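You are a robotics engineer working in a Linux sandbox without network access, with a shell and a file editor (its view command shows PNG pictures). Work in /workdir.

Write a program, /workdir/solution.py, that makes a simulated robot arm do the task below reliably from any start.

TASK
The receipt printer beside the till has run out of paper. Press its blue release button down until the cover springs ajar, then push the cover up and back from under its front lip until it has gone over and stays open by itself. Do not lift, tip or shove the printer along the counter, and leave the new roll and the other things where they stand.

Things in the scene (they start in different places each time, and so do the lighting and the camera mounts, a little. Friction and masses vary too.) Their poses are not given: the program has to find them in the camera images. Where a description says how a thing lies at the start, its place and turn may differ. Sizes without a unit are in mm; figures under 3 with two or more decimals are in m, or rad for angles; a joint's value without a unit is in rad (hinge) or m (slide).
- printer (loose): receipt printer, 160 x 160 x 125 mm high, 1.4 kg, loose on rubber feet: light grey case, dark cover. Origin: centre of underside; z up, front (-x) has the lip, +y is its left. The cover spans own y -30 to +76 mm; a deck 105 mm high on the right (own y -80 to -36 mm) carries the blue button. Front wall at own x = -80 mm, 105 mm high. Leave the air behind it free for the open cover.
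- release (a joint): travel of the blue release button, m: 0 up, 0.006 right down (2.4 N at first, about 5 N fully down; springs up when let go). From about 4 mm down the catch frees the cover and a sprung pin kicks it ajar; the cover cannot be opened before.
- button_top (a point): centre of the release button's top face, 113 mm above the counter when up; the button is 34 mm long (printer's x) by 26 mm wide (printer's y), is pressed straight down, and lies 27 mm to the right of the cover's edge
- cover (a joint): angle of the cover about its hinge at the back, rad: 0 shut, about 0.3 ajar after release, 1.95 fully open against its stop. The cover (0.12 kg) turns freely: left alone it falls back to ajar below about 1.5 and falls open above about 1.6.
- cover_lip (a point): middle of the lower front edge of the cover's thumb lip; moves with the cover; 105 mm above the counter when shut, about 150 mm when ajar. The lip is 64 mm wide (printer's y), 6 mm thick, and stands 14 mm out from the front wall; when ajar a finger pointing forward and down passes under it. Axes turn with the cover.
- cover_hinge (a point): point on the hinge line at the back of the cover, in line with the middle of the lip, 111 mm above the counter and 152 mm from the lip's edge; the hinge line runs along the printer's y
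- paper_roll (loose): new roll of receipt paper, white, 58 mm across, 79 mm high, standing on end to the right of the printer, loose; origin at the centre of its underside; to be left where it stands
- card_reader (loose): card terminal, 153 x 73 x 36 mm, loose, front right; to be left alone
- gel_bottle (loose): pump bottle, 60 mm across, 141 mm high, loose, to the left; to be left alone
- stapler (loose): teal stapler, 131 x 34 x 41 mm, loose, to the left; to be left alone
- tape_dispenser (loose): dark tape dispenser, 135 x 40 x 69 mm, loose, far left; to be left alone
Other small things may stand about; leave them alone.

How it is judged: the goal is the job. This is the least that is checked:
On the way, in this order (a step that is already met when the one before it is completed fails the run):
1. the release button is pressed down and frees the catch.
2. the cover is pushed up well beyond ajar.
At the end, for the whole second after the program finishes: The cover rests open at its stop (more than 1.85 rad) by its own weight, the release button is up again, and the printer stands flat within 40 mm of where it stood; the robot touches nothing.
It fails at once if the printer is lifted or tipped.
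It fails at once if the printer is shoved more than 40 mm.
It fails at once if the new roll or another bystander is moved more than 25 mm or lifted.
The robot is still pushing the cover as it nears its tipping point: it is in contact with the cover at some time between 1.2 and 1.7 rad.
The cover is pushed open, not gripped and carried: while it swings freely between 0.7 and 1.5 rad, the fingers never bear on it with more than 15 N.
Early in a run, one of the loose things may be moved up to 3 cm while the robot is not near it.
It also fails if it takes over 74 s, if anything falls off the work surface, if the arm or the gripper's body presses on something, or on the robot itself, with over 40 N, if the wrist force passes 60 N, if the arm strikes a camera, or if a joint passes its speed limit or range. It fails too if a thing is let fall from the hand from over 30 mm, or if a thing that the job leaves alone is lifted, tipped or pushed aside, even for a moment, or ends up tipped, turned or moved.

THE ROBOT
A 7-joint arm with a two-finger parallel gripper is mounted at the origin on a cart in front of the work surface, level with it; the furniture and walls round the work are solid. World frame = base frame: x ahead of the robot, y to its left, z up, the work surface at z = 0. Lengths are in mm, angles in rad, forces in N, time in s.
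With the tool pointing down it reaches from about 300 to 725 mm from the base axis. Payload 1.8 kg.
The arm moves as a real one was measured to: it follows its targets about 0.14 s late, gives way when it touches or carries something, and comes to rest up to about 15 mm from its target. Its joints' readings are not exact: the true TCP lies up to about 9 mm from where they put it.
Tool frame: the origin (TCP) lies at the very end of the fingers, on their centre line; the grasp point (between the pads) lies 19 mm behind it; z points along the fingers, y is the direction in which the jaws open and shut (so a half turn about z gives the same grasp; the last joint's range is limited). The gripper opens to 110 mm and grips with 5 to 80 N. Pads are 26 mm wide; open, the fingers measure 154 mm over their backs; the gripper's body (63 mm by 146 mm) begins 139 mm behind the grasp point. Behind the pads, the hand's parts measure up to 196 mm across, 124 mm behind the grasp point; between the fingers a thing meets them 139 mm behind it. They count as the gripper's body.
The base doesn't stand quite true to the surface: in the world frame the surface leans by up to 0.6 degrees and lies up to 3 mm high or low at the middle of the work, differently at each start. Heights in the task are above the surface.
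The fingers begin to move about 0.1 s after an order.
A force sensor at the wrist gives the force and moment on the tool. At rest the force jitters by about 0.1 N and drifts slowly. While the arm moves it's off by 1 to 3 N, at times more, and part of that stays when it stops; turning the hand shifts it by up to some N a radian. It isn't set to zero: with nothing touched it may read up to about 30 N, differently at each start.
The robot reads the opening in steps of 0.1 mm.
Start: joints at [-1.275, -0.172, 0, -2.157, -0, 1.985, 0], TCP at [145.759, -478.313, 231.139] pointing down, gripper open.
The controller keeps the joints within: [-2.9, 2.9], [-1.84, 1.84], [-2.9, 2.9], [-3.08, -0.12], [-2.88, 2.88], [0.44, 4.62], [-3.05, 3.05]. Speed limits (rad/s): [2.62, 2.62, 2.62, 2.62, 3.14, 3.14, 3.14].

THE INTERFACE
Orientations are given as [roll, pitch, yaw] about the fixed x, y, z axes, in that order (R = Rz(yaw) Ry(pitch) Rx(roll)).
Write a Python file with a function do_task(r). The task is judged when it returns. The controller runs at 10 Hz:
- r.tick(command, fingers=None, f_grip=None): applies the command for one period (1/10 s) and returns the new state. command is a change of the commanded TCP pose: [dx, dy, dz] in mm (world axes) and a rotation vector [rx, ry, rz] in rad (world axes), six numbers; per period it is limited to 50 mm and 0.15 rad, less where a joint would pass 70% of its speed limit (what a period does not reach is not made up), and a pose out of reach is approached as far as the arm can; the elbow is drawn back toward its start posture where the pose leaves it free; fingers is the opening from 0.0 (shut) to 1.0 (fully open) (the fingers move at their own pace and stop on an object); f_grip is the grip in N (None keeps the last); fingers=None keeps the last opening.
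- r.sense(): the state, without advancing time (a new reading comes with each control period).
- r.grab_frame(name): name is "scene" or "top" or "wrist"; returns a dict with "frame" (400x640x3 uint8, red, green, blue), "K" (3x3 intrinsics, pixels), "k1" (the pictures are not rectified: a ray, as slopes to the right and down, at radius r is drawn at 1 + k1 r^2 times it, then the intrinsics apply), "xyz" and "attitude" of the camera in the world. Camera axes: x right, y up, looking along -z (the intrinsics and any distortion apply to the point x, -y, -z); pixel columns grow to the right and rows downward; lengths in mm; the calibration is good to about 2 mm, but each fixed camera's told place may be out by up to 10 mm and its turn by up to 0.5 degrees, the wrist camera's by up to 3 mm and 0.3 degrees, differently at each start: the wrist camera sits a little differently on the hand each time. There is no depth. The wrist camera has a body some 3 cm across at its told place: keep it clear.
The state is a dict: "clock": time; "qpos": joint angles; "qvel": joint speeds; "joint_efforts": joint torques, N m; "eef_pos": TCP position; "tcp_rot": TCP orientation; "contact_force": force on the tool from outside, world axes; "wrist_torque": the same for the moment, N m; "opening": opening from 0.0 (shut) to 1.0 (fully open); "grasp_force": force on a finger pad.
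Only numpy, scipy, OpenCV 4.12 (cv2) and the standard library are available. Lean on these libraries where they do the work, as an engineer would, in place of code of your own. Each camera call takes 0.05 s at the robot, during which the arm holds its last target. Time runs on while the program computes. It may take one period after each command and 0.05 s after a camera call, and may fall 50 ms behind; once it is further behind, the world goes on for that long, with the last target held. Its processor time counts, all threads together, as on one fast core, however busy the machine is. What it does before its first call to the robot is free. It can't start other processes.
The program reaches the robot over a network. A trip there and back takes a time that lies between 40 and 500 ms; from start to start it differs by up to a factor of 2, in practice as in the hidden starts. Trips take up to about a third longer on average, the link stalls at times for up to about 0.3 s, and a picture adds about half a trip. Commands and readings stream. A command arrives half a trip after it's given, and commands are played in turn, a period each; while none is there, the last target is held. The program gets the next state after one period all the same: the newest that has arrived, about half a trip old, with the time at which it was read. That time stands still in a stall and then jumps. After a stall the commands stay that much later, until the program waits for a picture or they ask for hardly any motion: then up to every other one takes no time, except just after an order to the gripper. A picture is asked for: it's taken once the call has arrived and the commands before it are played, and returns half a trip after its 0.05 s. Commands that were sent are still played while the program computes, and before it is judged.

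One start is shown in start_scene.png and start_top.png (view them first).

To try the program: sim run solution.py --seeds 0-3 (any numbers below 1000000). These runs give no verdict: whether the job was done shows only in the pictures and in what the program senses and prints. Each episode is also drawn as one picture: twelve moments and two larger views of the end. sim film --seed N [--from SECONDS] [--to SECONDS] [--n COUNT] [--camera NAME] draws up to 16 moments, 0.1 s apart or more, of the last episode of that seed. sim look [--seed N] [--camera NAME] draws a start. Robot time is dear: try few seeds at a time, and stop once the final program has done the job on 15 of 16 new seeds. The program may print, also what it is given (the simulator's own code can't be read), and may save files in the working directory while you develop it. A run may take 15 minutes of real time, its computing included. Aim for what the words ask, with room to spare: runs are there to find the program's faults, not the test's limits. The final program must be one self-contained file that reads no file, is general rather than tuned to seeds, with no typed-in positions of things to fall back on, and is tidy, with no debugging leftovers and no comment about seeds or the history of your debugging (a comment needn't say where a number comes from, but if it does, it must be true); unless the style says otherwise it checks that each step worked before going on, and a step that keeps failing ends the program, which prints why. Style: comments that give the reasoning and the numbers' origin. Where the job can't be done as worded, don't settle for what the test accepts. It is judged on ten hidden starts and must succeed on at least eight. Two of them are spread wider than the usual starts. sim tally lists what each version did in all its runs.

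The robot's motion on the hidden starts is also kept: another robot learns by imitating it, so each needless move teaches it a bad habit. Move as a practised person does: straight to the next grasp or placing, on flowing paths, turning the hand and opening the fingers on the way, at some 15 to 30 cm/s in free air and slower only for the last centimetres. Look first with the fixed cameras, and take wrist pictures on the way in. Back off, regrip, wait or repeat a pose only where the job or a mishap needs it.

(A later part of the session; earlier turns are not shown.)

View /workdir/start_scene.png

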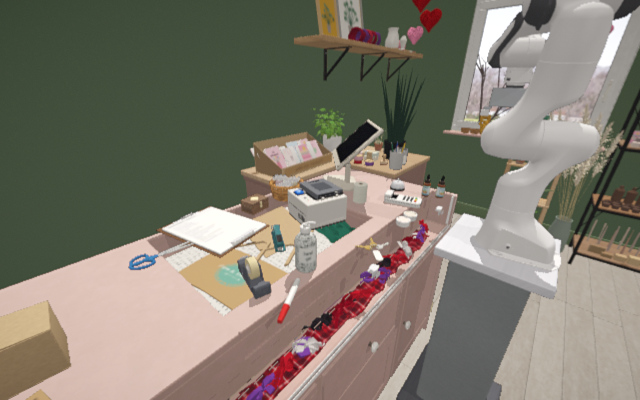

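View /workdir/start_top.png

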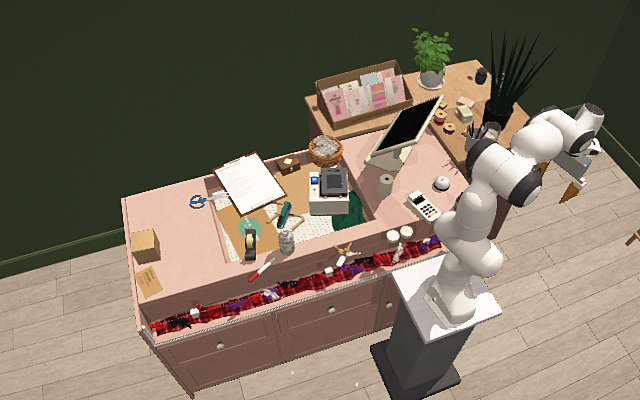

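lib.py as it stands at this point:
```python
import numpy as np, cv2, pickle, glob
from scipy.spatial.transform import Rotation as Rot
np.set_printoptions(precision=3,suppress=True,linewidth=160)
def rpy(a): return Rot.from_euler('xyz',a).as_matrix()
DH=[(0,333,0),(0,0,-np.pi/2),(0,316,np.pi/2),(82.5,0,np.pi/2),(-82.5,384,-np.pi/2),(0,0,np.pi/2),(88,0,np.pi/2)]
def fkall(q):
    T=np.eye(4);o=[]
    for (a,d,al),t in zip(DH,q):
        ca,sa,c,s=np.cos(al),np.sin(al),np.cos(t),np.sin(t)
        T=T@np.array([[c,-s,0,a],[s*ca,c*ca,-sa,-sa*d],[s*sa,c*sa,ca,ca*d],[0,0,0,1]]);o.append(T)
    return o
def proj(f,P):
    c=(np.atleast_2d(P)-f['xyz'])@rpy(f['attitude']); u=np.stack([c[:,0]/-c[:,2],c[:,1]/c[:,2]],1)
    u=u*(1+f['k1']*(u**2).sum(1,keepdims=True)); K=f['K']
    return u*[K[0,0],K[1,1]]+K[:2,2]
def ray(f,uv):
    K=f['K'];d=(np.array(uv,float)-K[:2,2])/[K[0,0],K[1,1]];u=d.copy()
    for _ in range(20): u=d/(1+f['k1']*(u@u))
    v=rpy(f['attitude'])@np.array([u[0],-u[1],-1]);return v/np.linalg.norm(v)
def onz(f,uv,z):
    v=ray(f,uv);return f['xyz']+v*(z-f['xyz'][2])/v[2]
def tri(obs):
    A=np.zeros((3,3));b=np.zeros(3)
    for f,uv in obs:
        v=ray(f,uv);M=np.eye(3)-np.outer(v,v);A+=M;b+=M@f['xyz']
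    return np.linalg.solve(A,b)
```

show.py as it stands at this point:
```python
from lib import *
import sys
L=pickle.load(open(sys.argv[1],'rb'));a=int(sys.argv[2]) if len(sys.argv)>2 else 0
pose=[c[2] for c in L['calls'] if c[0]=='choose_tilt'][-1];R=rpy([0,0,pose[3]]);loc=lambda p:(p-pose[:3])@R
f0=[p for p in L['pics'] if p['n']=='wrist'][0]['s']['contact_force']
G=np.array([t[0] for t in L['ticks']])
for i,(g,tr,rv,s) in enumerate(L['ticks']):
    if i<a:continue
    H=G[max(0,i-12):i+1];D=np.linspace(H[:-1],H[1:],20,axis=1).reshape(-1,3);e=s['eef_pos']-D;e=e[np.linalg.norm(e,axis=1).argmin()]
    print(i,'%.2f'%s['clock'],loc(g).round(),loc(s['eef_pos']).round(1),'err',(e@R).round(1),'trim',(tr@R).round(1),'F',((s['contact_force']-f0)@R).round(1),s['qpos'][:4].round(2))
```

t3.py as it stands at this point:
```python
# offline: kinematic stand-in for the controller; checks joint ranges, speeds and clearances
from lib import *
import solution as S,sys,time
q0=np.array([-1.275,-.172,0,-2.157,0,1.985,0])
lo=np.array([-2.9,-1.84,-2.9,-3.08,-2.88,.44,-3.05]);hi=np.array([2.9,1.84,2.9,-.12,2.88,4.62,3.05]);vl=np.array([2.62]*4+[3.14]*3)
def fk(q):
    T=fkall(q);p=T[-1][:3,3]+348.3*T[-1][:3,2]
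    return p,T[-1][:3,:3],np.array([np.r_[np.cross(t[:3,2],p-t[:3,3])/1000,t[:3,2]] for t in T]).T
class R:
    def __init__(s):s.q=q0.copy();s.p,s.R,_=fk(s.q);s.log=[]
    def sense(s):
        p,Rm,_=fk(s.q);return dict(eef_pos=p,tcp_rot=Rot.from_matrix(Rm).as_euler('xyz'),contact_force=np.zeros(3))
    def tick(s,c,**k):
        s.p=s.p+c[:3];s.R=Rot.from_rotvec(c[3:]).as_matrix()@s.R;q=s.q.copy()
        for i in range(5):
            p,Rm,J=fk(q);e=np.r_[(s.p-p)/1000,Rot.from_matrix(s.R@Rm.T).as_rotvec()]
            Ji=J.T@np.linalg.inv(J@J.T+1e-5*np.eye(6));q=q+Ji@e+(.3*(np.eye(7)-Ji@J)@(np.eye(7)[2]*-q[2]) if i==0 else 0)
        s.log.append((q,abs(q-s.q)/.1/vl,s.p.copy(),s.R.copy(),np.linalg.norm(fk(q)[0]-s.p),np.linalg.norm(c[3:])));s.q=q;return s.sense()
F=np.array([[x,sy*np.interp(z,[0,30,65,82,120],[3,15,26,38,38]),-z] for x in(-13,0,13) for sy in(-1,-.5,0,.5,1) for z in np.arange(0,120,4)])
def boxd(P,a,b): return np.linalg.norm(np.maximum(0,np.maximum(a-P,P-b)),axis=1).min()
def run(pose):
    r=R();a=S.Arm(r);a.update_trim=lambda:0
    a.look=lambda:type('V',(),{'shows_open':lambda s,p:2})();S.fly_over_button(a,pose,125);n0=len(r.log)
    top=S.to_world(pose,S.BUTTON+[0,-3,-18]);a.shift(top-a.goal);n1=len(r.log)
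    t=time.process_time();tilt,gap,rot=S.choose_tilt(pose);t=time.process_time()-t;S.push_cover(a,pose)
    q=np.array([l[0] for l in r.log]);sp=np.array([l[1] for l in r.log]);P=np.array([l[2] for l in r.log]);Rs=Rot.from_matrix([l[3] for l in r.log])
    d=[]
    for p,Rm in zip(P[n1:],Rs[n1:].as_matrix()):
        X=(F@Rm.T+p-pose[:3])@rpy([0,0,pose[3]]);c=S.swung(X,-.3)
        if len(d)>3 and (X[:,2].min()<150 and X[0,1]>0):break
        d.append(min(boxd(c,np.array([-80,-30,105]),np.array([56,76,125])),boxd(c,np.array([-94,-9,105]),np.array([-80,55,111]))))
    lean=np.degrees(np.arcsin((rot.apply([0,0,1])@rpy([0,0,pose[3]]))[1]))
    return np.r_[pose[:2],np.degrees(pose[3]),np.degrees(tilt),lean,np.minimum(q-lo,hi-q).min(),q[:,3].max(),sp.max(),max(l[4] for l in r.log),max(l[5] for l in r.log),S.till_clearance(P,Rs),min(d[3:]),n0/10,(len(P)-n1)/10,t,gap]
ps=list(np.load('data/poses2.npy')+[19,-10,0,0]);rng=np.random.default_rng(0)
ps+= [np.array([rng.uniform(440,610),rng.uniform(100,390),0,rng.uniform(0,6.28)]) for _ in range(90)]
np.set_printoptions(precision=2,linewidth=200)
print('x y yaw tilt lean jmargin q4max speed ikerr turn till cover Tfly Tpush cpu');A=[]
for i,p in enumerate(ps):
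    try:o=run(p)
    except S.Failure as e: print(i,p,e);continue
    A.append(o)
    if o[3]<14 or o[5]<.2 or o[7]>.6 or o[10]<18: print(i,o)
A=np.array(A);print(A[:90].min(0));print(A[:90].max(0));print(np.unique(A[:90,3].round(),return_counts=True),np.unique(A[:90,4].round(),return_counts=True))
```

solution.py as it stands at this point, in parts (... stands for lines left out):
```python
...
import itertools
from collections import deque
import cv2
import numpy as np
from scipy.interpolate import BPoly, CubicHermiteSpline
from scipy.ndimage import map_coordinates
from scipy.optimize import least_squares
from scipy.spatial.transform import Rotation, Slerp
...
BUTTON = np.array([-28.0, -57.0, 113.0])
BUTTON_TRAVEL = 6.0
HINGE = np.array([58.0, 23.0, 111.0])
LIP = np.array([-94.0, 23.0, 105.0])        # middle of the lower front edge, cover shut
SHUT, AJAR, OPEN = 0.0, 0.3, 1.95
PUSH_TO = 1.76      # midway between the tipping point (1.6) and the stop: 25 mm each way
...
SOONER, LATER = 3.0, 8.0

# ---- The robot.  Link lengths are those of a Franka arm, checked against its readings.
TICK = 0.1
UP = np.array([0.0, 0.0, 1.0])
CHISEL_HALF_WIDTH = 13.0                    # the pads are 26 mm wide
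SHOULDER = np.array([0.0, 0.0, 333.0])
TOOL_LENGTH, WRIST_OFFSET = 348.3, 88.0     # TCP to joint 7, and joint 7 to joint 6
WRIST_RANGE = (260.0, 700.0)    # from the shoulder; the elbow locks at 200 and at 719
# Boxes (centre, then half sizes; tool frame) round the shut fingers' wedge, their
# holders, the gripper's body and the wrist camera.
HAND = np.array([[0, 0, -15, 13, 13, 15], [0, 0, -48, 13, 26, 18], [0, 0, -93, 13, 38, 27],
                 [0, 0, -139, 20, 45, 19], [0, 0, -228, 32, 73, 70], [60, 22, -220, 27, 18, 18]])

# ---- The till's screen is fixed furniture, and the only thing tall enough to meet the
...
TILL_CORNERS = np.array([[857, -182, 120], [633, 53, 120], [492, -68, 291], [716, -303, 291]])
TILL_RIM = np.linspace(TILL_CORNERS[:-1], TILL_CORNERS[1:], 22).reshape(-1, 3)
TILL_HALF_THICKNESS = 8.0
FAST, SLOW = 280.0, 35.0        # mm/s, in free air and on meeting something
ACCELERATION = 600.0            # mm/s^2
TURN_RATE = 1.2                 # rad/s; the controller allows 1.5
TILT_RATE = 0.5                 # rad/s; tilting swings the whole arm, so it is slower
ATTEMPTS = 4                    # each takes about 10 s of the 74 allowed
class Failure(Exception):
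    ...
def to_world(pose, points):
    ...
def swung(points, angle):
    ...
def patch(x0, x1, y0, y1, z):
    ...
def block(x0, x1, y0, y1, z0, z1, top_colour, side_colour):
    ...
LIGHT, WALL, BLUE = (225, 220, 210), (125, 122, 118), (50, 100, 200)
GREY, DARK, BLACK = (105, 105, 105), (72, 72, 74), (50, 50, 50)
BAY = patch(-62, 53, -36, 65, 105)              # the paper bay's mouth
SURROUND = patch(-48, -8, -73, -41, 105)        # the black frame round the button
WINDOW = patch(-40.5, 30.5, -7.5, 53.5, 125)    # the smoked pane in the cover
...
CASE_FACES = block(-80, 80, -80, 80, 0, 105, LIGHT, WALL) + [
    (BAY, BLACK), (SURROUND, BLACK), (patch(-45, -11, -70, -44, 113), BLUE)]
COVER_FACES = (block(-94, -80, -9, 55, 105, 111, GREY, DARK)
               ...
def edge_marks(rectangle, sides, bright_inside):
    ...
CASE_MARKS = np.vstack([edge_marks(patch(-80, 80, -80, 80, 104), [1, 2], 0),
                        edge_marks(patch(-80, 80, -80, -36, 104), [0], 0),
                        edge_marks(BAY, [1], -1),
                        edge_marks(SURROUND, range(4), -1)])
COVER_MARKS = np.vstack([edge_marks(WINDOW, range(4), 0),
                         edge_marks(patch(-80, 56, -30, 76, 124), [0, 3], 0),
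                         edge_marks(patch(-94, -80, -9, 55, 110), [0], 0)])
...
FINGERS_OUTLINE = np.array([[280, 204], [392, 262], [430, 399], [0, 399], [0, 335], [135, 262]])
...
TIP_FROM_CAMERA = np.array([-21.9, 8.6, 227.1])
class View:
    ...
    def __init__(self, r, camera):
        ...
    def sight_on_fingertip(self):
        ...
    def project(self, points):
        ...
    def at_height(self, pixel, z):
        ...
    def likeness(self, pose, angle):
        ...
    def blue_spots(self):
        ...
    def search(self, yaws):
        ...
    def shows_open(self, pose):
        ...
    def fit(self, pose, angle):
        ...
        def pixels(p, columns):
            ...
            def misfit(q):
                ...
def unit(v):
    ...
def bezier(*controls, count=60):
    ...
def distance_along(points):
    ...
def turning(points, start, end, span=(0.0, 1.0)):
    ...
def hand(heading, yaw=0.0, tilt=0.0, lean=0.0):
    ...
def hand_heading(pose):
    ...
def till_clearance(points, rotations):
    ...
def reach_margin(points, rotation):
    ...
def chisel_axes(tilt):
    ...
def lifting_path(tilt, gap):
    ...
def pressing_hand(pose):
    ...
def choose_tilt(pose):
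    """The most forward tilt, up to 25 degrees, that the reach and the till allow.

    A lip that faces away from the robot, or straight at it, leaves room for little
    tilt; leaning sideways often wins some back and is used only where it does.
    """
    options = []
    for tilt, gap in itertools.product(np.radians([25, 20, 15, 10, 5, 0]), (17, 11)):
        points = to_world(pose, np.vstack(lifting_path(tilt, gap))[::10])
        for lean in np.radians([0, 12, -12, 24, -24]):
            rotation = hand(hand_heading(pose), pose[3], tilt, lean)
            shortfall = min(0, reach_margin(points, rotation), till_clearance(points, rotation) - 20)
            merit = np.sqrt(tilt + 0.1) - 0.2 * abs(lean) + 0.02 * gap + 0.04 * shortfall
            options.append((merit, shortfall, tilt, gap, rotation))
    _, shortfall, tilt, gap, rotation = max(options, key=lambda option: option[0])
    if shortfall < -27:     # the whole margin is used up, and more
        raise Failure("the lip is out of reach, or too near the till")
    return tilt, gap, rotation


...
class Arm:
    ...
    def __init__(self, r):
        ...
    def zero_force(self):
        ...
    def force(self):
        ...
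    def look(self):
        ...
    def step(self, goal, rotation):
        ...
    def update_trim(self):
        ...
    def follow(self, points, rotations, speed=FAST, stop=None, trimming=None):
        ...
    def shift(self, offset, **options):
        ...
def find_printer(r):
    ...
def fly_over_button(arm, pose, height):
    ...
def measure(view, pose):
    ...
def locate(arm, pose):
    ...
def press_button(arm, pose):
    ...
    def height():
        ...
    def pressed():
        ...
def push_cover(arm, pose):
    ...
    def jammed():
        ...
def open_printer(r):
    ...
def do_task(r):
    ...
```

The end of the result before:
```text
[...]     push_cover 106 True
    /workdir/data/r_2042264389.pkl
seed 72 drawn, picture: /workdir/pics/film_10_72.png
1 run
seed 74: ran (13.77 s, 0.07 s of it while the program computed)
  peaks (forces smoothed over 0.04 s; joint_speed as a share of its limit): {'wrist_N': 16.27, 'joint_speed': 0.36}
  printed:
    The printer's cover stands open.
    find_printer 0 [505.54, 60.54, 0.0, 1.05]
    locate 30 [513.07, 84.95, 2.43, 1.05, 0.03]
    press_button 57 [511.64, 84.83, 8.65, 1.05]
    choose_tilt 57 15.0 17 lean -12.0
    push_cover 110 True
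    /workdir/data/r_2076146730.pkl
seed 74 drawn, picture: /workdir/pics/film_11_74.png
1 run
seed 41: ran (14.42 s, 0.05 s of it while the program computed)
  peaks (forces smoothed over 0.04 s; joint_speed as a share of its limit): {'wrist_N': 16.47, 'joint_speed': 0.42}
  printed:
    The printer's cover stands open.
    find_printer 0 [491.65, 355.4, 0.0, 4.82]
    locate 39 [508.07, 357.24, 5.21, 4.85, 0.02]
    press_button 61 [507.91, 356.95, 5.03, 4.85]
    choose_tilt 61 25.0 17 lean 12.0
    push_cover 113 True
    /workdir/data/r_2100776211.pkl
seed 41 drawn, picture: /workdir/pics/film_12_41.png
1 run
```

```bash
cd /workdir; cat > summ.py <<'E'
# per run: press point, loads, depth at lip, end angle, printer shift, final pictures
from lib import *
import solution as S,sys
class R:
    def __init__(s,f):s.f=f
    def grab_frame(s,n):return s.f
ims=[]
for fn in sorted(glob.glob('data/r_*'))[int(sys.argv[1]):]:
    L=pickle.load(open(fn,'rb'));c=[c for c in L['calls'] if c[0]=='choose_tilt'][-1];pose=c[2];n0=c[1];tilt=c[3][0];Rp=rpy([0,0,pose[3]])
    W=[p for p in L['pics'] if p['n']=='wrist'];f0=W[0]['s']['contact_force'];T=L['ticks']
    X=np.array([(t[3]['eef_pos']-pose[:3])@Rp for t in T]);F=np.array([(t[3]['contact_force']-f0)@Rp for t in T])
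    Rt=Rot.from_euler('xyz',[t[3]['tcp_rot'] for t in T]);P=np.array([t[3]['eef_pos'] for t in T])
    al,out=S.chisel_axes(tilt);lip=S.swung(S.LIP,.3);C=X+13*out-lip
    low=n0+12+X[n0+12:,2].argmin();g=C@out;k=low+np.argmax(g[low:]>0);depth=np.interp(0,g[k-1:k+1],(C@al)[k-1:k+1])
    dn=np.arange(n0+12,low);dn=dn[(C@al)[dn]>-3]
    e=X[-10:]+13*out-S.HINGE;ang=(np.arctan2(e[:,2],-e[:,0])+np.arcsin(6/np.hypot(e[:,0],e[:,2]))).max()
    v=S.View(R(W[-1]),'wrist');fit=v.fit(pose,1.95)
    ms=[c[3] for c in L['calls'] if c[0]=='measure']
    print(fn[-8:-4],'pics',len(W),'press',(W[1]['s']['eef_pos']-pose[:3])@Rp*[1,1,0]-[-28,-57,0],'dz %.1f'%(pose[2]-ms[-1][0][2]),'ang %.2f'%ms[-1][1],'tilt %d gap %.0f depth %.0f low %.0f y %.0f'%(np.degrees(tilt)+.5,-g[dn].max(),depth,X[low,2],X[k,1]),'Fmax %.1f'%np.linalg.norm(F[n0+10:],axis=1).max(),'end %.2f'%ang,'till %.0f'%S.till_clearance(P,Rt),'q3 %.2f q4 %.2f'%(max(abs(t[3]['qpos'][2]) for t in T),max(t[3]['qpos'][3] for t in T)),'shift',(fit[0]-pose)[[0,1,3]].round(2),np.array([v.likeness(pose,a) for a in (0,.3,1.95)]).round(2))
    ims.append(cv2.resize(W[-1]['frame'][...,::-1],(480,300)))
ims+=[ims[0]*0]*(-len(ims)%4);cv2.imwrite('z.png',np.vstack([np.hstack(ims[i:i+4]) for i in range(0,len(ims),4)]))
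E
python3 summ.py 0; python3 show.py data/r_2076146730.pkl 28 | head -45 | cut -c1-140
```

View /workdir/pics/film_11_74.png

```text
4832 pics 3 press [ 1.268 -8.514  0.   ] dz 1.9 ang 0.26 tilt 25 gap 17 depth 21 low 110 y 21 Fmax 3.4 end 1.74 till 53 q3 0.33 q4 -1.86 shift [-2.17 -1.06 -0.01] [0.04 0.16 0.79]
6423 pics 3 press [-1.948 -2.085  0.   ] dz 0.7 ang 0.23 tilt 15 gap 17 depth 12 low 106 y 25 Fmax 4.3 end 1.80 till 127 q3 0.46 q4 -1.04 shift [-1.8   0.84  0.  ] [0.36 0.26 0.63]
0137 pics 3 press [ 1.854 -6.733  0.   ] dz 5.2 ang 0.26 tilt 5 gap 11 depth 19 low 106 y 22 Fmax 3.0 end 1.76 till 2 q3 0.64 q4 -1.70 shift [0.61 1.55 0.01] [0.48 0.45 0.79]
7528 pics 5 press [-1.489 -1.762  0.   ] dz 0.0 ang 0.31 tilt 0 gap 9 depth 28 low 91 y 23 Fmax 3.2 end 1.81 till 150 q3 0.53 q4 -1.44 shift [2.01 0.61 0.01] [0.42 0.39 0.85]
4846 pics 3 press [-1.414  0.911  0.   ] dz -0.0 ang 0.29 tilt 20 gap 18 depth 20 low 104 y 27 Fmax 3.4 end 1.79 till 135 q3 0.43 q4 -0.95 shift [0.36 1.87 0.01] [0.52 0.49 0.75]
4389 pics 3 press [-2.933 -4.514  0.   ] dz -0.3 ang 0.27 tilt 20 gap 17 depth 17 low 106 y 20 Fmax 3.1 end 1.78 till 0 q3 0.59 q4 -1.01 shift [1.82 0.09 0.01] [0.42 0.39 0.71]
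6730 pics 3 press [ 2.369 -6.79   0.   ] dz 4.1 ang 0.30 tilt 15 gap 17 depth 24 low 112 y 20 Fmax 6.6 end 1.76 till 2 q3 0.24 q4 -1.88 shift [-1.78 -9.38 -0.  ] [0.17 0.32 0.77]
6211 pics 3 press [ 2.416 -0.434  0.   ] dz -2.2 ang 0.31 tilt 25 gap 20 depth 19 low 108 y 28 Fmax 3.5 end 1.77 till 151 q3 0.93 q4 -1.21 shift [-0.52  0.49 -0.01] [0.19 0.23 0.71]
28 3.15 [-94. -63. 320.] [-148.   -26.   326.9] err [ 2.7  6.3 -3.6] trim [-0.5  1.   1. ] F [-0.5  2.3  1.1] [-0.38 -0.33  0.22 -2.04]
29 3.24 [-92. -64. 319.] [-127.4  -34.7  323.2] err [ 3.4  7.8 -4.1] trim [-0.5  1.   1. ] F [-1.4 -0.1  2.5] [-0.36 -0.27  0.23 -2.  ]
30 3.69 [-89. -64. 318.] [-91.1 -58.3 313.3] err [-1.8  5.6 -4.6] trim [-0.5  1.   1. ] F [ 0.2 -0.2 -0. ] [-0.32 -0.14  0.24 -1.89]
31 3.79 [-82. -64. 313.] [-90.9 -59.1 314.3] err [-2.4  4.8 -3.1] trim [-0.8 -1.3  3.4] F [-0.2  0.6  0.5] [-0.32 -0.14  0.24 -1.89]
32 3.88 [-71. -63. 303.] [-90.5 -59.3 314.8] err [-2.   4.6 -2.6] trim [-1.1 -2.3  4.5] F [-0.3  0.5  0.2] [-0.31 -0.14  0.24 -1.89]
33 3.94 [-59. -63. 288.] [-89.9 -59.  314.8] err [-1.7  4.9 -2.3] trim [-1.4 -2.9  4.9] F [-1.2  0.1  0.6] [-0.31 -0.14  0.24 -1.89]
34 4.08 [-50. -62. 272.] [-84.3 -58.  312.9] err [-0.8  5.7 -1. ] trim [-1.6 -3.3  5. ] F [ 0.3 -0.7  1. ] [-0.3  -0.14  0.24 -1.88]
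35 4.19 [-44. -62. 257.] [-73.4 -58.6 306.9] err [0.9 4.6 0.9] trim [-1.2 -4.3  4.7] F [-1.1 -0.5  1.6] [-0.28 -0.12  0.24 -1.88]
36 4.28 [-39. -62. 242.] [-63.1 -59.7 299. ] err [2.6 3.2 2.5] trim [-1.2 -4.3  4.7] F [-1.   1.2  1.2] [-0.26 -0.11  0.24 -1.88]
37 4.37 [-35. -62. 225.] [-52.6 -61.4 286.9] err [4.3 1.2 2.6] trim [-1.2 -4.3  4.7] F [ 0.7 -0.5  1.1] [-0.24 -0.08  0.24 -1.89]
38 4.48 [-31. -61. 205.] [-42.6 -63.3 268.1] err [ 5.  -1.1  2.1] trim [-1.2 -4.3  4.7] F [0.4 0.5 2.2] [-0.22 -0.06  0.23 -1.91]
39 4.58 [-29. -61. 185.] [-36.9 -64.4 250.9] err [ 4.6 -2.5  1.6] trim [-1.2 -4.3  4.7] F [-0.2 -0.4 -0.9] [-0.2  -0.03  0.23 -1.93]
40 4.58 [-28. -61. 166.] [-36.9 -64.4 250.9] err [ 4.6 -2.5  1.6] trim [-1.2 -4.3  4.7] F [-0.2 -0.4 -0.9] [-0.2  -0.03  0.23 -1.93]
41 4.58 [-27. -61. 151.] [-36.9 -64.4 250.9] err [ 4.6 -2.5  1.6] trim [-1.2 -4.3  4.7] F [-0.2 -0.4 -0.9] [-0.2  -0.03  0.23 -1.93]
42 4.90 [-27. -61. 140.] [-27.3 -64.3 194.8] err [ 2.9 -2.9  0.1] trim [-1.2 -4.3  4.7] F [ 0.5  0.2 -2.2] [-0.17  0.02  0.21 -2.01]
43 4.99 [-27. -61. 131.] [-26.7 -63.4 184.6] err [ 2.3 -2.   0.3] trim [-1.2 -4.3  4.7] F [0.5 0.9 0.6] [-0.16  0.03  0.21 -2.03]
44 5.09 [-27. -61. 124.] [-25.7 -64.2 174.4] err [ 2.6 -2.9  0.1] trim [-1.2 -4.3  4.7] F [-0.5  0.3  1.3] [-0.16  0.04  0.21 -2.04]
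45 5.17 [-27. -61. 119.] [-25.2 -64.5 164.2] err [ 2.4 -3.1  0.4] trim [-1.2 -4.3  4.7] F [-1.2 -0.2  1.4] [-0.15  0.04  0.2  -2.06]
46 5.29 [-27. -61. 115.] [-25.3 -63.9 149.2] err [ 1.9 -2.6 -0.1] trim [-1.2 -4.3  4.7] F [-0.6  0.2  0.6] [-0.14  0.06  0.19 -2.08]
47 5.38 [-27. -61. 111.] [-25.5 -63.4 139.6] err [ 1.5 -2.1  0.1] trim [-1.2 -4.3  4.7] F [ 0.2 -0.  -0.4] [-0.14  0.07  0.19 -2.09]
48 5.48 [-27. -61. 108.] [-25.7 -63.2 130.1] err [ 1.3 -1.9  0.1] trim [-1.3 -4.2  4.7] F [-0.5 -0.8  0.2] [-0.13  0.08  0.18 -2.1 ]
49 5.58 [-27. -61. 104.] [-25.8 -63.2 124.1] err [ 1.2 -2.  -0.2] trim [-1.6 -3.8  4.6] F [ 0.1 -0.1  0.5] [-0.12  0.09  0.18 -2.11]
50 5.65 [-27. -61. 101.] [-25.8 -63.3 121.3] err [ 1.2 -2.   0.1] trim [-1.8 -3.3  4.4] F [-0.   0.4  0.2] [-0.12  0.09  0.17 -2.11]
51 5.78 [-27. -61.  97.] [-25.7 -63.5 117.3] err [ 1.2 -2.2  0. ] trim [-2.  -3.   4.2] F [0.1 0.  0.5] [-0.11  0.1   0.16 -2.12]
52 5.90 [-27. -61.  94.] [-25.7 -63.5 114.1] err [ 1.2 -2.2 -0. ] trim [-2.2 -2.7  4. ] F [-0.   0.1  2.9] [-0.11  0.1   0.16 -2.12]
53 5.97 [-27. -61.  90.] [-25.7 -63.5 112.8] err [ 1.2 -2.2 -0. ] trim [-2.3 -2.5  3.8] F [0.1 0.3 3. ] [-0.1   0.1   0.15 -2.13]
54 6.10 [-27. -61.  87.] [-25.7 -63.5 111.4] err [ 1.2 -2.2  0. ] trim [-2.3 -2.5  3.8] F [-0.7  0.6  4. ] [-0.09  0.1   0.15 -2.13]
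55 6.19 [-27. -61.  83.] [-25.7 -63.5 109.9] err [ 1.2 -2.2  0. ] trim [-2.3 -2.5  3.8] F [-0.2  0.7  4. ] [-0.09  0.1   0.14 -2.13]
56 6.26 [-27. -61.  80.] [-25.7 -63.5 108.6] err [ 1.2 -2.3 -0.1] trim [-2.3 -2.5  3.8] F [-0.3  0.7  5.1] [-0.09  0.1   0.14 -2.14]
57 6.88 [-27. -61.  83.] [-25.6 -63.8 107. ] err [ 1.3 -2.5  0. ] trim [-2.3 -2.5  3.8] F [-1.9  3.7 16.2] [-0.07  0.1   0.12 -2.14]
58 6.98 [-27. -61.  91.] [-25.6 -63.8 107. ] err [ 1.3 -2.5  0. ] trim [-2.5 -2.1  3.6] F [-2.1  3.8 15.9] [-0.07  0.1   0.12 -2.14]
59 7.08 [-28. -60. 106.] [-25.6 -63.8 107. ] err [ 1.3 -2.5  0. ] trim [-2.6 -1.8  2.8] F [-2.1  3.8 16.2] [-0.06  0.1   0.12 -2.14]
60 7.18 [-32. -57. 125.] [-25.6 -63.9 107.3] err [ 1.4 -2.6  0. ] trim [-2.6 -1.8  2.8] F [-2.1  3.6 12.4] [-0.06  0.1   0.11 -2.14]
61 7.28 [-38. -52. 145.] [-25.7 -63.8 108. ] err [ 1.2 -2.5  3.8] trim [-2.6 -1.8  2.8] F [-0.8  2.2  5.2] [-0.06  0.1   0.11 -2.14]
62 7.38 [-48. -45. 163.] [-26.  -63.6 110.3] err [ 3.  -3.9  1.5] trim [-2.6 -1.8  2.8] F [1.4 0.6 3.1] [-0.06  0.1   0.11 -2.14]
63 7.48 [-59. -36. 176.] [-27.9 -62.6 118.7] err [ 2.8 -4.1  0.8] trim [-2.6 -1.8  2.8] F [ 0.4 -1.1 -0.3] [-0.05  0.08  0.11 -2.14]
64 7.57 [-70. -27. 183.] [-33.7 -60.3 129.8] err [-0.5 -3.9  0.5] trim [-2.6 -1.8  2.8] F [ 1.2  0.9 -2.8] [-0.05  0.06  0.1  -2.14]
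65 7.69 [-80. -19. 188.] [-43.  -58.8 153.1] err [-1.6 -8.9  2.4] trim [-2.6 -1.8  2.8] F [ 3.1 -1.   0.5] [-0.05 -0.    0.08 -2.15]
66 7.78 [-90. -11. 190.] [-49.9 -55.9 168.3] err [ -1.9 -11.2   5.4] trim [-2.6 -1.8  2.8] F [ 2.4  0.  -0.3] [-0.05 -0.05  0.06 -2.18]
67 7.84 [-100.   -2.  190.] [-57.1 -50.6 178.1] err [ -2.  -11.7   7. ] trim [-2.6 -1.8  2.8] F [ 0.4 -0.1  1.6] [-0.06 -0.1   0.05 -2.21]
68 7.98 [-111.    9.  186.] [-73.1 -37.8 190.7] err [ -3.4 -10.5   7.2] trim [-2.6 -1.8  2.8] F [0.2 1.5 1.3] [-0.07 -0.22  0.03 -2.32]
69 8.07 [-119.   17.  177.] [-82.3 -29.6 193.1] err [-4.8 -8.9  6. ] trim [-2.6 -1.8  2.8] F [0.1 0.  3.3] [-0.08 -0.28  0.02 -2.39]
70 8.17 [-122.   21.  167.] [-93.1 -19.4 192.3] err [-5.6 -7.1  2.5] trim [-2.6 -1.8  2.8] F [ 1.  -0.  -0.1] [-0.09 -0.36  0.01 -2.48]
71 8.26 [-121.   23.  156.] [-102.9   -9.6  188.4] err [-5.  -6.2 -1.5] trim [-2.6 -1.8  2.8] F [0.8 0.4 1.7] [-0.1  -0.43  0.01 -2.56]
72 8.37 [-119.   23.  147.] [-113.3    2.2  180.2] err [-2.7 -5.8 -5.6] trim [-2.6 -1.8  2.8] F [-0.4  0.7  2.1] [-0.11 -0.5   0.01 -2.66]
Exception ignored on flushing sys.stdout:
BrokenPipeError: [Errno 32] Broken pipe
```

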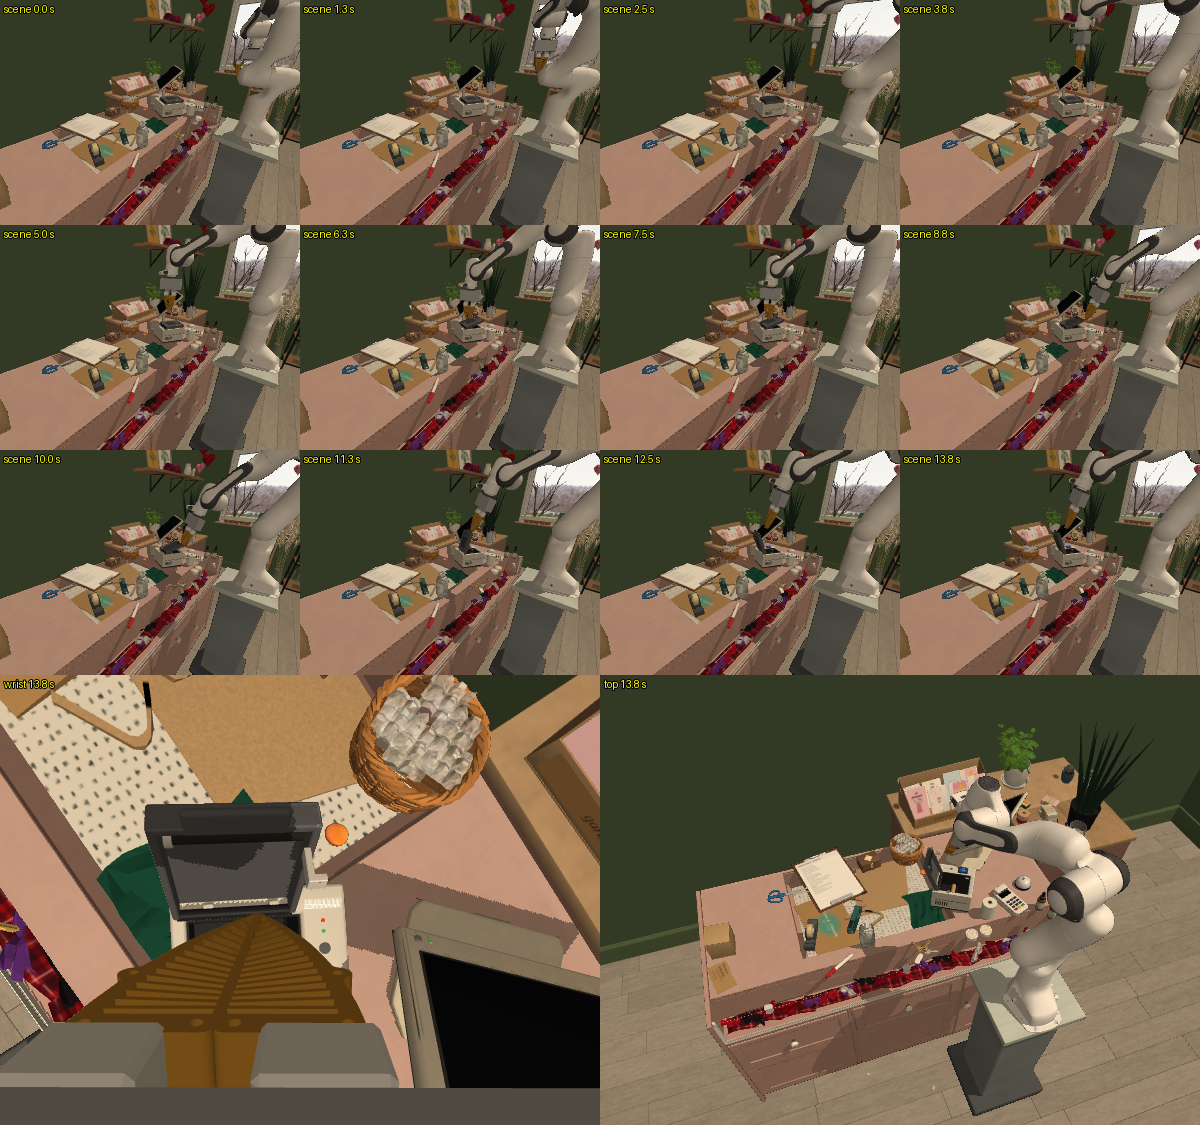

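```bash
cd /workdir; python3 show.py data/r_2076146730.pkl 73 | cut -c1-140; cat > m6.py <<'E'
from lib import *
import solution as S,sys
class R:
    def __init__(s,f):s.f=f
    def grab_frame(s,n):return s.f
o=[]
for fn in sys.argv[1:]:
  L=pickle.load(open(fn,'rb'));pose=[c[2] for c in L['calls'] if c[0]=='choose_tilt'][-1];row=[]
  for f,a in zip(L['pics'][-3:],(0,.3,1.95)):
    v=S.View(R(f),'wrist');m=v.image[...,::-1].copy()
    for p in v.project(S.to_world(pose,np.vstack([S.CASE_MARKS[:,:3],S.swung(S.COVER_MARKS[:,:3],a),[[20,-57,105],[46,-57,105]]]))):cv2.circle(m,tuple(np.round(p).astype(int)),1,(0,255,255),-1)
    for p in v.project(S.TILL_RIM.astype(float)):
        if abs(p).max()<2000:cv2.circle(m,tuple(np.round(p).astype(int)),2,(0,0,255),-1)
    row.append(m)
  o.append(np.hstack(row))
cv2.imwrite('z.png',np.vstack(o))
E
python3 m6.py data/r_2076146730.pkl data/r_2042264389.pkl
```

View /workdir/z.png

```text
73 8.47 [-117.   23.  139.] [-120.    12.4  169.1] err [ 0.7 -6.6 -3.3] trim [-2.6 -1.8  2.8] F [0.  1.2 1. ] [-0.12 -0.55  0.01 -2.74]
74 8.58 [-115.   23.  132.] [-124.6   18.1  157. ] err [-2.9 -4.5 -1.1] trim [-2.6 -1.8  2.8] F [-0.8  2.1 -0.6] [-0.12 -0.57  0.01 -2.79]
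75 8.69 [-113.   23.  124.] [-127.    20.4  147.3] err [-7.2 -2.6 -1.7] trim [-2.6 -1.8  2.8] F [-1.2  0.8 -0.9] [-0.12 -0.57  0.01 -2.82]
76 8.78 [-111.   23.  117.] [-127.3   21.2  142.2] err [-8.7 -1.8 -2.5] trim [-2.2 -1.6  3. ] F [-0.3  1.1  0.6] [-0.11 -0.57  0.01 -2.84]
77 8.88 [-110.   23.  111.] [-125.9   21.2  137.9] err [-8.6 -1.8 -2.2] trim [-0.9 -1.3  3.6] F [-0.7 -0.  -0.4] [-0.11 -0.56  0.01 -2.85]
78 8.99 [-106.   23.  108.] [-123.1   21.1  131.5] err [-7.6 -1.9 -1.8] trim [ 0.5 -1.1  3.6] F [-0.6  0.6  0.1] [-0.1  -0.54  0.01 -2.86]
79 9.09 [-101.   23.  110.] [-120.3   21.2  125. ] err [-6.6 -1.8 -1.7] trim [ 1.5 -0.8  3.5] F [-0.5  0.7  0.4] [-0.09 -0.52  0.01 -2.86]
80 9.19 [-97.  23. 112.] [-117.3   21.5  118.9] err [-5.2 -1.5 -1.5] trim [ 2.1 -0.6  3.5] F [-0.3  0.8  0.5] [-0.08 -0.5   0.01 -2.86]
81 9.28 [-95.  23. 116.] [-114.2   22.   114.9] err [-3.4 -1.  -0.9] trim [ 2.4 -0.5  3.4] F [0.2 0.3 0.4] [-0.07 -0.49  0.01 -2.86]
82 9.38 [-94.  23. 120.] [-110.    23.5  111.9] err [-0.2  0.5  0.1] trim [ 2.2 -0.5  3.4] F [ 0.3 -0.1 -0.3] [-0.06 -0.48  0.02 -2.86]
83 9.47 [-93.  23. 124.] [-105.5   25.3  111.8] err [-0.5  2.3  3. ] trim [ 1.4 -0.9  3.4] F [-0.6  1.   0.4] [-0.06 -0.47  0.03 -2.86]
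84 9.58 [-92.  23. 128.] [-101.2   24.4  114.6] err [-2.3  1.4  3.7] trim [ 1.9 -1.8  2.3] F [ 0.5  1.  -0.7] [-0.05 -0.47  0.04 -2.86]
85 9.67 [-91.  23. 131.] [-98.9  22.8 117.3] err [-3.7 -0.2  1.4] trim [ 3.9 -1.9  2.1] F [ 0.3  0.4 -0.2] [-0.05 -0.47  0.04 -2.85]
86 9.77 [-90.  23. 135.] [-97.   21.3 120.3] err [-2.9 -1.7  0.8] trim [ 4.9 -1.3  2.5] F [-0.5  0.3  0.5] [-0.05 -0.47  0.04 -2.84]
87 9.88 [-89.  23. 138.] [-95.2  20.  123.4] err [-1.9 -3.   0.6] trim [ 5.1 -0.3  3. ] F [-0.3  0.4 -0. ] [-0.05 -0.47  0.04 -2.83]
88 9.99 [-87.  23. 143.] [-93.6  20.  125.6] err [-1.1 -3.   0.2] trim [4.6 0.7 3.5] F [-6.3  0.2  1.7] [-0.05 -0.47  0.04 -2.83]
89 10.08 [-85.  23. 149.] [-93.3  20.1 126.6] err [-1.  -2.9  0.3] trim [4.  1.  3.6] F [-6.3  0.2  0.8] [-0.05 -0.47  0.04 -2.82]
90 10.15 [-83.  23. 156.] [-93.   20.2 127.8] err [-1.1 -2.8  0.4] trim [3.7 1.1 3.5] F [-6.2  0.   0.8] [-0.05 -0.48  0.04 -2.82]
91 10.28 [-78.  23. 164.] [-91.7  20.3 132.9] err [-1.2 -2.7  0.3] trim [3.8 1.  3.4] F [-3.8  0.2  1.1] [-0.05 -0.48  0.04 -2.81]
92 10.38 [-73.  23. 175.] [-89.6  20.4 138.8] err [-0.8 -2.6  0.3] trim [4.8 1.2 3.5] F [-3.2  0.3 -0.8] [-0.05 -0.49  0.04 -2.8 ]
93 10.48 [-64.  23. 187.] [-86.6  20.5 146.1] err [-0.2 -2.5  0.1] trim [5.3 1.7 3.6] F [-2.6  0.7  1.2] [-0.05 -0.5   0.05 -2.78]
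94 10.58 [-53.  23. 200.] [-82.2  20.6 154.8] err [ 0.6 -2.4 -0.2] trim [5.1 2.3 3.8] F [-2.5  0.  -0.2] [-0.05 -0.51  0.05 -2.77]
95 10.68 [-40.  23. 212.] [-76.2  20.7 164.4] err [ 1.7 -2.3 -0.9] trim [4.6 2.7 3.9] F [-1.4  0.1  0.2] [-0.05 -0.52  0.06 -2.75]
96 10.78 [-26.  23. 223.] [-66.1  21.  177.8] err [ 3.1 -2.  -1.8] trim [4.5 2.7 3.9] F [-1.3 -0.9  1.3] [-0.04 -0.53  0.07 -2.72]
97 10.88 [-11.  23. 231.] [-54.   21.6 191.6] err [ 3.9 -1.4 -2.8] trim [4.5 2.7 3.9] F [-2.5  0.2  0.3] [-0.03 -0.53  0.08 -2.68]
98 10.98 [  6.  23. 238.] [-40.5  23.2 205.4] err [ 3.1  0.2 -3.5] trim [4.5 2.7 3.9] F [-0.  -0.8  0.6] [-0.02 -0.53  0.1  -2.65]
99 11.07 [ 22.  23. 243.] [-29.2  24.9 216.8] err [ 1.3  1.9 -2.5] trim [4.5 2.7 3.9] F [ 0.1 -1.   1.5] [-0.01 -0.53  0.11 -2.62]
100 11.18 [ 40.  23. 246.] [-13.3  27.4 231.3] err [-0.9  4.4  0.9] trim [4.5 2.7 3.9] F [-1.1 -1.1 -0.1] [-0.   -0.53  0.13 -2.58]
101 11.28 [ 54.  23. 247.] [  1.3  29.  241.1] err [-1.6  6.   3.9] trim [4.5 2.7 3.9] F [-0.4 -0.4  0.1] [ 0.01 -0.52  0.15 -2.55]
102 11.38 [ 63.  23. 246.] [ 17.1  29.8 247.6] err [-1.8  6.8  5.3] trim [4.5 2.7 3.9] F [-0.9  0.5 -0.7] [ 0.02 -0.49  0.17 -2.52]
103 11.49 [ 66.  23. 246.] [ 34.5  30.2 250.9] err [-0.8  7.2  5.4] trim [4.5 2.7 3.9] F [ 1.5 -0.2  0.5] [ 0.03 -0.46  0.19 -2.48]
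104 11.57 [ 64.  23. 247.] [ 45.5  30.6 251. ] err [-0.5  7.6  4.6] trim [4.5 2.7 3.9] F [-0.  -0.3  1.3] [ 0.04 -0.43  0.2  -2.45]
105 11.66 [ 59.  23. 251.] [ 56.3  30.9 249.7] err [-2.5  7.9 -1.5] trim [4.5 2.7 3.9] F [1.1 0.5 0.4] [ 0.04 -0.4   0.21 -2.43]
106 11.79 [ 50.  23. 258.] [ 65.   30.4 247. ] err [0.  7.4 0.1] trim [4.5 2.7 3.9] F [0.3 0.3 0.7] [ 0.05 -0.37  0.21 -2.41]
107 11.88 [ 41.  23. 264.] [ 66.3  29.3 246.3] err [0.4 6.3 0. ] trim [4.5 0.1 3.7] F [ 0.4  0.4 -0.1] [ 0.06 -0.36  0.21 -2.4 ]
108 11.99 [ 36.  23. 268.] [ 64.1  26.7 247.7] err [0.  3.7 0.2] trim [ 3.9 -1.4  4. ] F [0.1 1.3 0.2] [ 0.06 -0.36  0.2  -2.4 ]
109 12.06 [ 34.  23. 269.] [ 61.1  24.7 249.1] err [-0.2  1.7 -0.4] trim [ 3.8 -1.2  4.1] F [0.4 0.  0.2] [ 0.06 -0.37  0.19 -2.39]
```

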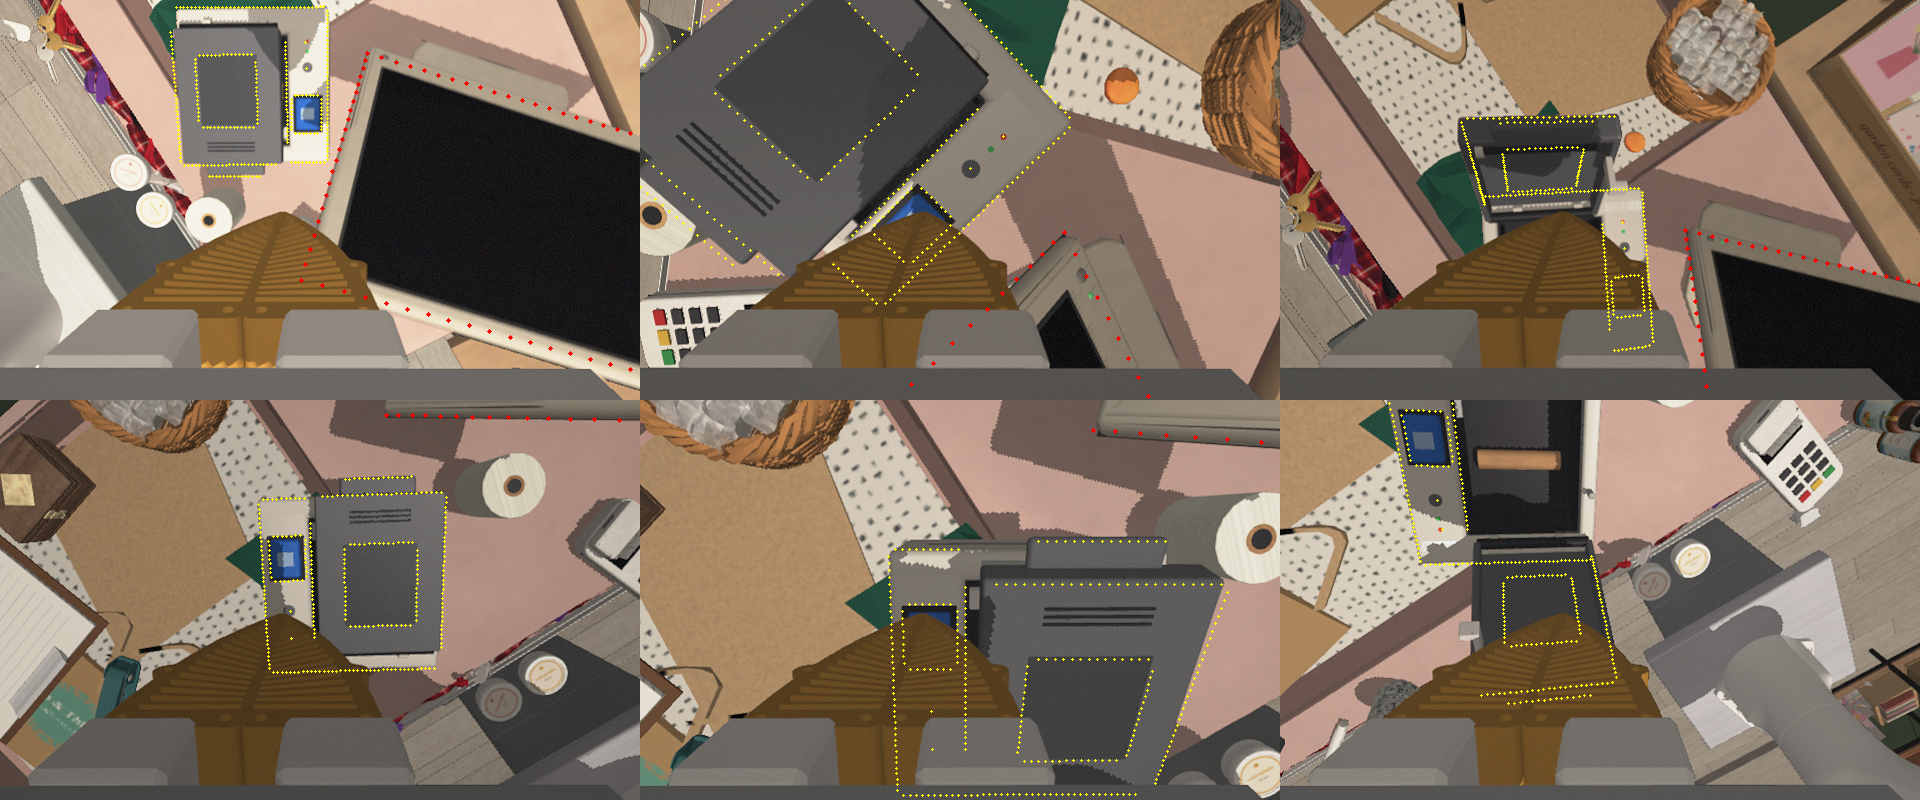

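```bash
cd /workdir; python3 - <<'E'
s=open('solution.py').read()
def rep(a,b):
    global s
    assert a in s,a;s=s.replace(a,b)
rep("[25, 20, 15, 10, 5, 0]), (17, 11)","[35, 28, 21, 15, 10, 5, 0]), (16, 11)")
rep("WRIST_RANGE = (260.0, 700.0)","WRIST_RANGE = (245.0, 700.0)")
rep('''up to 25 degrees, that the reach and the till allow.

    A lip that faces away from the robot, or straight at it, leaves room for little
    tilt; leaning sideways often wins some back and is used only where it does.
''','''up to 35 degrees, that the reach and the till allow.

    At 35 degrees the lip slides on the fingers however they come (friction is about 1).
    A lip that faces the till, away from the robot or straight at it leaves room for less.
    Leaning sideways, or passing closer to the lip, often wins some back and is used
    only where it does.  Returns the tilt, the passing gap and the hand's orientation.
''')
rep('''            merit = np''','''            # The first degrees of tilt matter most; 3 mm of lost margin outweigh 5 degrees.
            merit = np''')
open('solution.py','w').write(s)
E
sed -i 's/o\[3\]<14 or o\[5\]<.2/o[3]<9 or o[5]<.14/; s/o\[10\]<18/o[10]<14/' t3.py; OMP_NUM_THREADS=1 python3 t3.py; cat > t8.py <<'E'
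exec(open('t3.py').read().split("ps=list")[0])
for i,p in enumerate(np.load('data/poses2.npy')+[19,-10,0,0]):
    rel=(p[3]-np.arctan2(p[1],p[0])+np.pi)%(2*np.pi)-np.pi
    if abs(rel)<.8:print(i,round(np.degrees(rel)),run(p)[:9].round(2))
E
python3 t8.py
```

```text
x y yaw tilt lean jmargin q4max speed ikerr turn till cover Tfly Tpush cpu
3 [519.28 262.02 222.    10.     0.     0.44  -0.91   0.72   0.     0.1  121.14  12.63   3.5    5.2    0.02  16.  ]
13 [464.84 300.89 192.    15.     0.     0.4   -1.04   0.6    0.     0.07 162.95  11.45   3.7    5.1    0.04  16.  ]
24 [536.13 208.79 174.    15.     0.     0.51  -0.91   0.64   0.     0.06  89.29  11.45   3.5    5.1    0.03  16.  ]
35 [583.75 307.78  36.    35.    -0.     0.24  -1.76   0.62   0.     0.1   47.01   8.56   3.4    5.3    0.03  16.  ]
51 [517.28 142.05 126.     5.    12.     0.57  -1.68   0.26   0.     0.05   8.53  13.93   3.3    5.4    0.03  11.  ]
56 [551.46 179.91 204.    10.     0.     0.52  -0.91   0.7    0.     0.09  77.84  12.63   3.4    5.2    0.04  16.  ]
65 [501.78 297.59 210.    10.    12.     0.42  -0.9    0.64   0.     0.08 143.42  12.81   3.7    5.2    0.05  16.  ]
71 [498.71 301.74 198.    10.     0.     0.42  -0.98   0.62   0.     0.07 147.47  12.63   3.7    5.2    0.03  16.  ]
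72 [530.1  155.38 150.    21.    12.     0.55  -0.74   0.64   0.     0.05   5.11  10.31   3.4    5.1    0.03  16.  ]
74 [507.81  91.67  60.    21.   -12.     0.16  -1.85   0.34   0.     0.12   3.01   8.06   3.6    5.2    0.03  16.  ]
77 [474.81 213.39 204.    15.     0.     0.43  -1.19   0.61   0.     0.09 135.73  11.45   3.4    5.1    0.03  16.  ]
89 [562.34 176.67 144.    21.     0.     0.58  -1.06   0.37   0.     0.05   9.5   10.18   3.5    5.1    0.03  16.  ]
92 [543.13 311.55 195.61   5.   -12.     0.46  -1.     0.43   0.     0.07 125.72  13.82   3.8    5.4    0.04  16.  ]
97 [461.13 294.48 232.87  15.     0.     0.38  -0.99   0.73   0.     0.11 159.42  11.45   3.5    5.1    0.03  16.  ]
99 [606.74 298.81 234.05   5.    24.     0.5   -0.94   0.33   0.     0.1   81.44  13.51   3.7    5.7    0.03  16.  ]
126 [446.89 312.28 221.06  15.     0.     0.36  -0.96   0.74   0.     0.1  173.86  11.45   3.6    5.1    0.02  16.  ]
133 [489.02 269.98 199.37  15.   -12.     0.42  -0.95   0.62   0.     0.08 143.93  11.64   3.6    5.1    0.04  16.  ]
135 [510.19 337.26 225.43   5.     0.     0.41  -0.93   0.6    0.     0.1  146.35  13.88   3.7    5.4    0.03  16.  ]
136 [603.04 207.13 198.84   0.     0.     0.55  -1.01   0.4    0.     0.08  58.61  14.16   3.6    5.8    0.04  16.  ]
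147 [609.14 191.62  65.74  35.   -24.     0.36  -1.59   0.85   0.     0.12  24.72   8.71   3.4    5.5    0.05  16.  ]
148 [589.62 335.58 240.32   5.    24.     0.48  -1.     0.33   0.     0.1   99.56  13.51   3.8    5.7    0.03  16.  ]
150 [586.32 171.67  50.82  35.    -0.     0.37  -1.81   0.33   0.     0.12  13.35   8.56   3.2    5.3    0.02  16.  ]
152 [507.24 363.97 202.     5.   -12.     0.41  -1.01   0.43   0.     0.07 157.36  13.82   3.9    5.4    0.03  16.  ]
161 [563.4  125.45   0.     2.48] the lip is out of reach, or too near the till
171 [521.81 335.92 216.92   5.    24.     0.42  -0.92   0.36   0.     0.09 141.94  13.51   3.8    5.7    0.04  16.  ]
174 [608.98 326.55 174.7    5.   -24.     0.52  -1.05   0.45   0.     0.05  86.47  13.3    4.     5.7    0.02  16.  ]
178 [501.59 221.06 194.81  15.     0.     0.46  -0.98   0.68   0.     0.08 121.65  11.45   3.4    5.1    0.02  16.  ]
[451.04  91.67   0.     5.   -24.     0.15  -2.16   0.24   0.     0.05   3.01   8.06   2.7    5.     0.02  11.  ]
[607.13 365.93 354.    35.    24.     0.63  -0.74   0.72   0.     0.12 164.3   13.93   3.9    5.5    0.05  16.  ]
(array([ 5., 10., 15., 21., 28., 35.]), array([ 1,  7,  9,  8,  6, 59])) (array([-24., -12.,  -0.,  12.,  24.]), array([ 5, 13, 44, 17, 11]))
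2 -6 [573.96 187.02  12.    35.   -12.     0.21  -2.04   0.43   0.  ]
6 -20 [471.08 299.37  12.    35.   -12.     0.3   -2.16   0.4    0.  ]
8 44 [520.57 271.62  72.    35.    -0.     0.45  -1.84   0.3    0.  ]
10 27 [546.22 148.13  42.    35.    12.     0.32  -2.02   0.3    0.  ]
11 -29 [459.43 196.64 354.    35.   -12.     0.3   -2.16   0.38   0.  ]
15 36 [468.74 344.63  72.    35.    -0.     0.3   -1.91   0.31   0.  ]
17 28 [525.36 256.07  54.    35.    -0.     0.2   -1.95   0.31   0.  ]
19 -14 [473.6  365.93  24.    35.   -12.     0.3   -2.08   0.44   0.  ]
21 19 [571.62 314.47  48.    35.    -0.     0.32  -1.73   0.43   0.  ]
22 14 [528.69 279.89  42.    35.    12.     0.24  -1.97   0.34   0.  ]
23 -18 [510.99 167.29   0.    35.   -12.     0.2   -2.16   0.39   0.  ]
32 10 [524.82 330.13  42.    35.    12.     0.26  -1.91   0.38   0.  ]
35 8 [583.75 307.78  36.    35.    -0.     0.24  -1.76   0.62   0.  ]
36 35 [484.38 293.92  66.    35.    -0.     0.24  -1.97   0.3    0.  ]
47 41 [575.88 196.51  60.    35.   -12.     0.28  -1.78   0.41   0.  ]
50 3 [534.59 341.86  36.    35.    -0.     0.15  -1.89   0.36   0.  ]
58 -38 [456.58 226.42 348.    35.    -0.     0.27  -2.16   0.36   0.  ]
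59 41 [500.   173.66  60.    35.    -0.     0.24  -2.07   0.28   0.  ]
62 -33 [580.   294.04 354.    35.    -0.     0.5   -1.93   0.41   0.  ]
67 -37 [470.12 112.54 336.    35.    -0.     0.19  -2.16   0.35   0.  ]
76 -12 [504.83 287.62  18.    35.   -12.     0.22  -2.13   0.42   0.  ]
78 -32 [569.84 205.74 348.    35.    -0.     0.43  -2.08   0.42   0.  ]
80 9 [493.32 249.81  36.    28.    24.     0.27  -2.15   0.28   0.  ]
82 35 [485.46 226.15  60.    35.    12.     0.37  -2.08   0.28   0.  ]
84 -40 [528.89 216.34 342.    35.    -0.     0.47  -2.16   0.37   0.  ]
88 1 [555.22 171.73  18.    28.   -12.     0.16  -2.09   0.31   0.  ]
```

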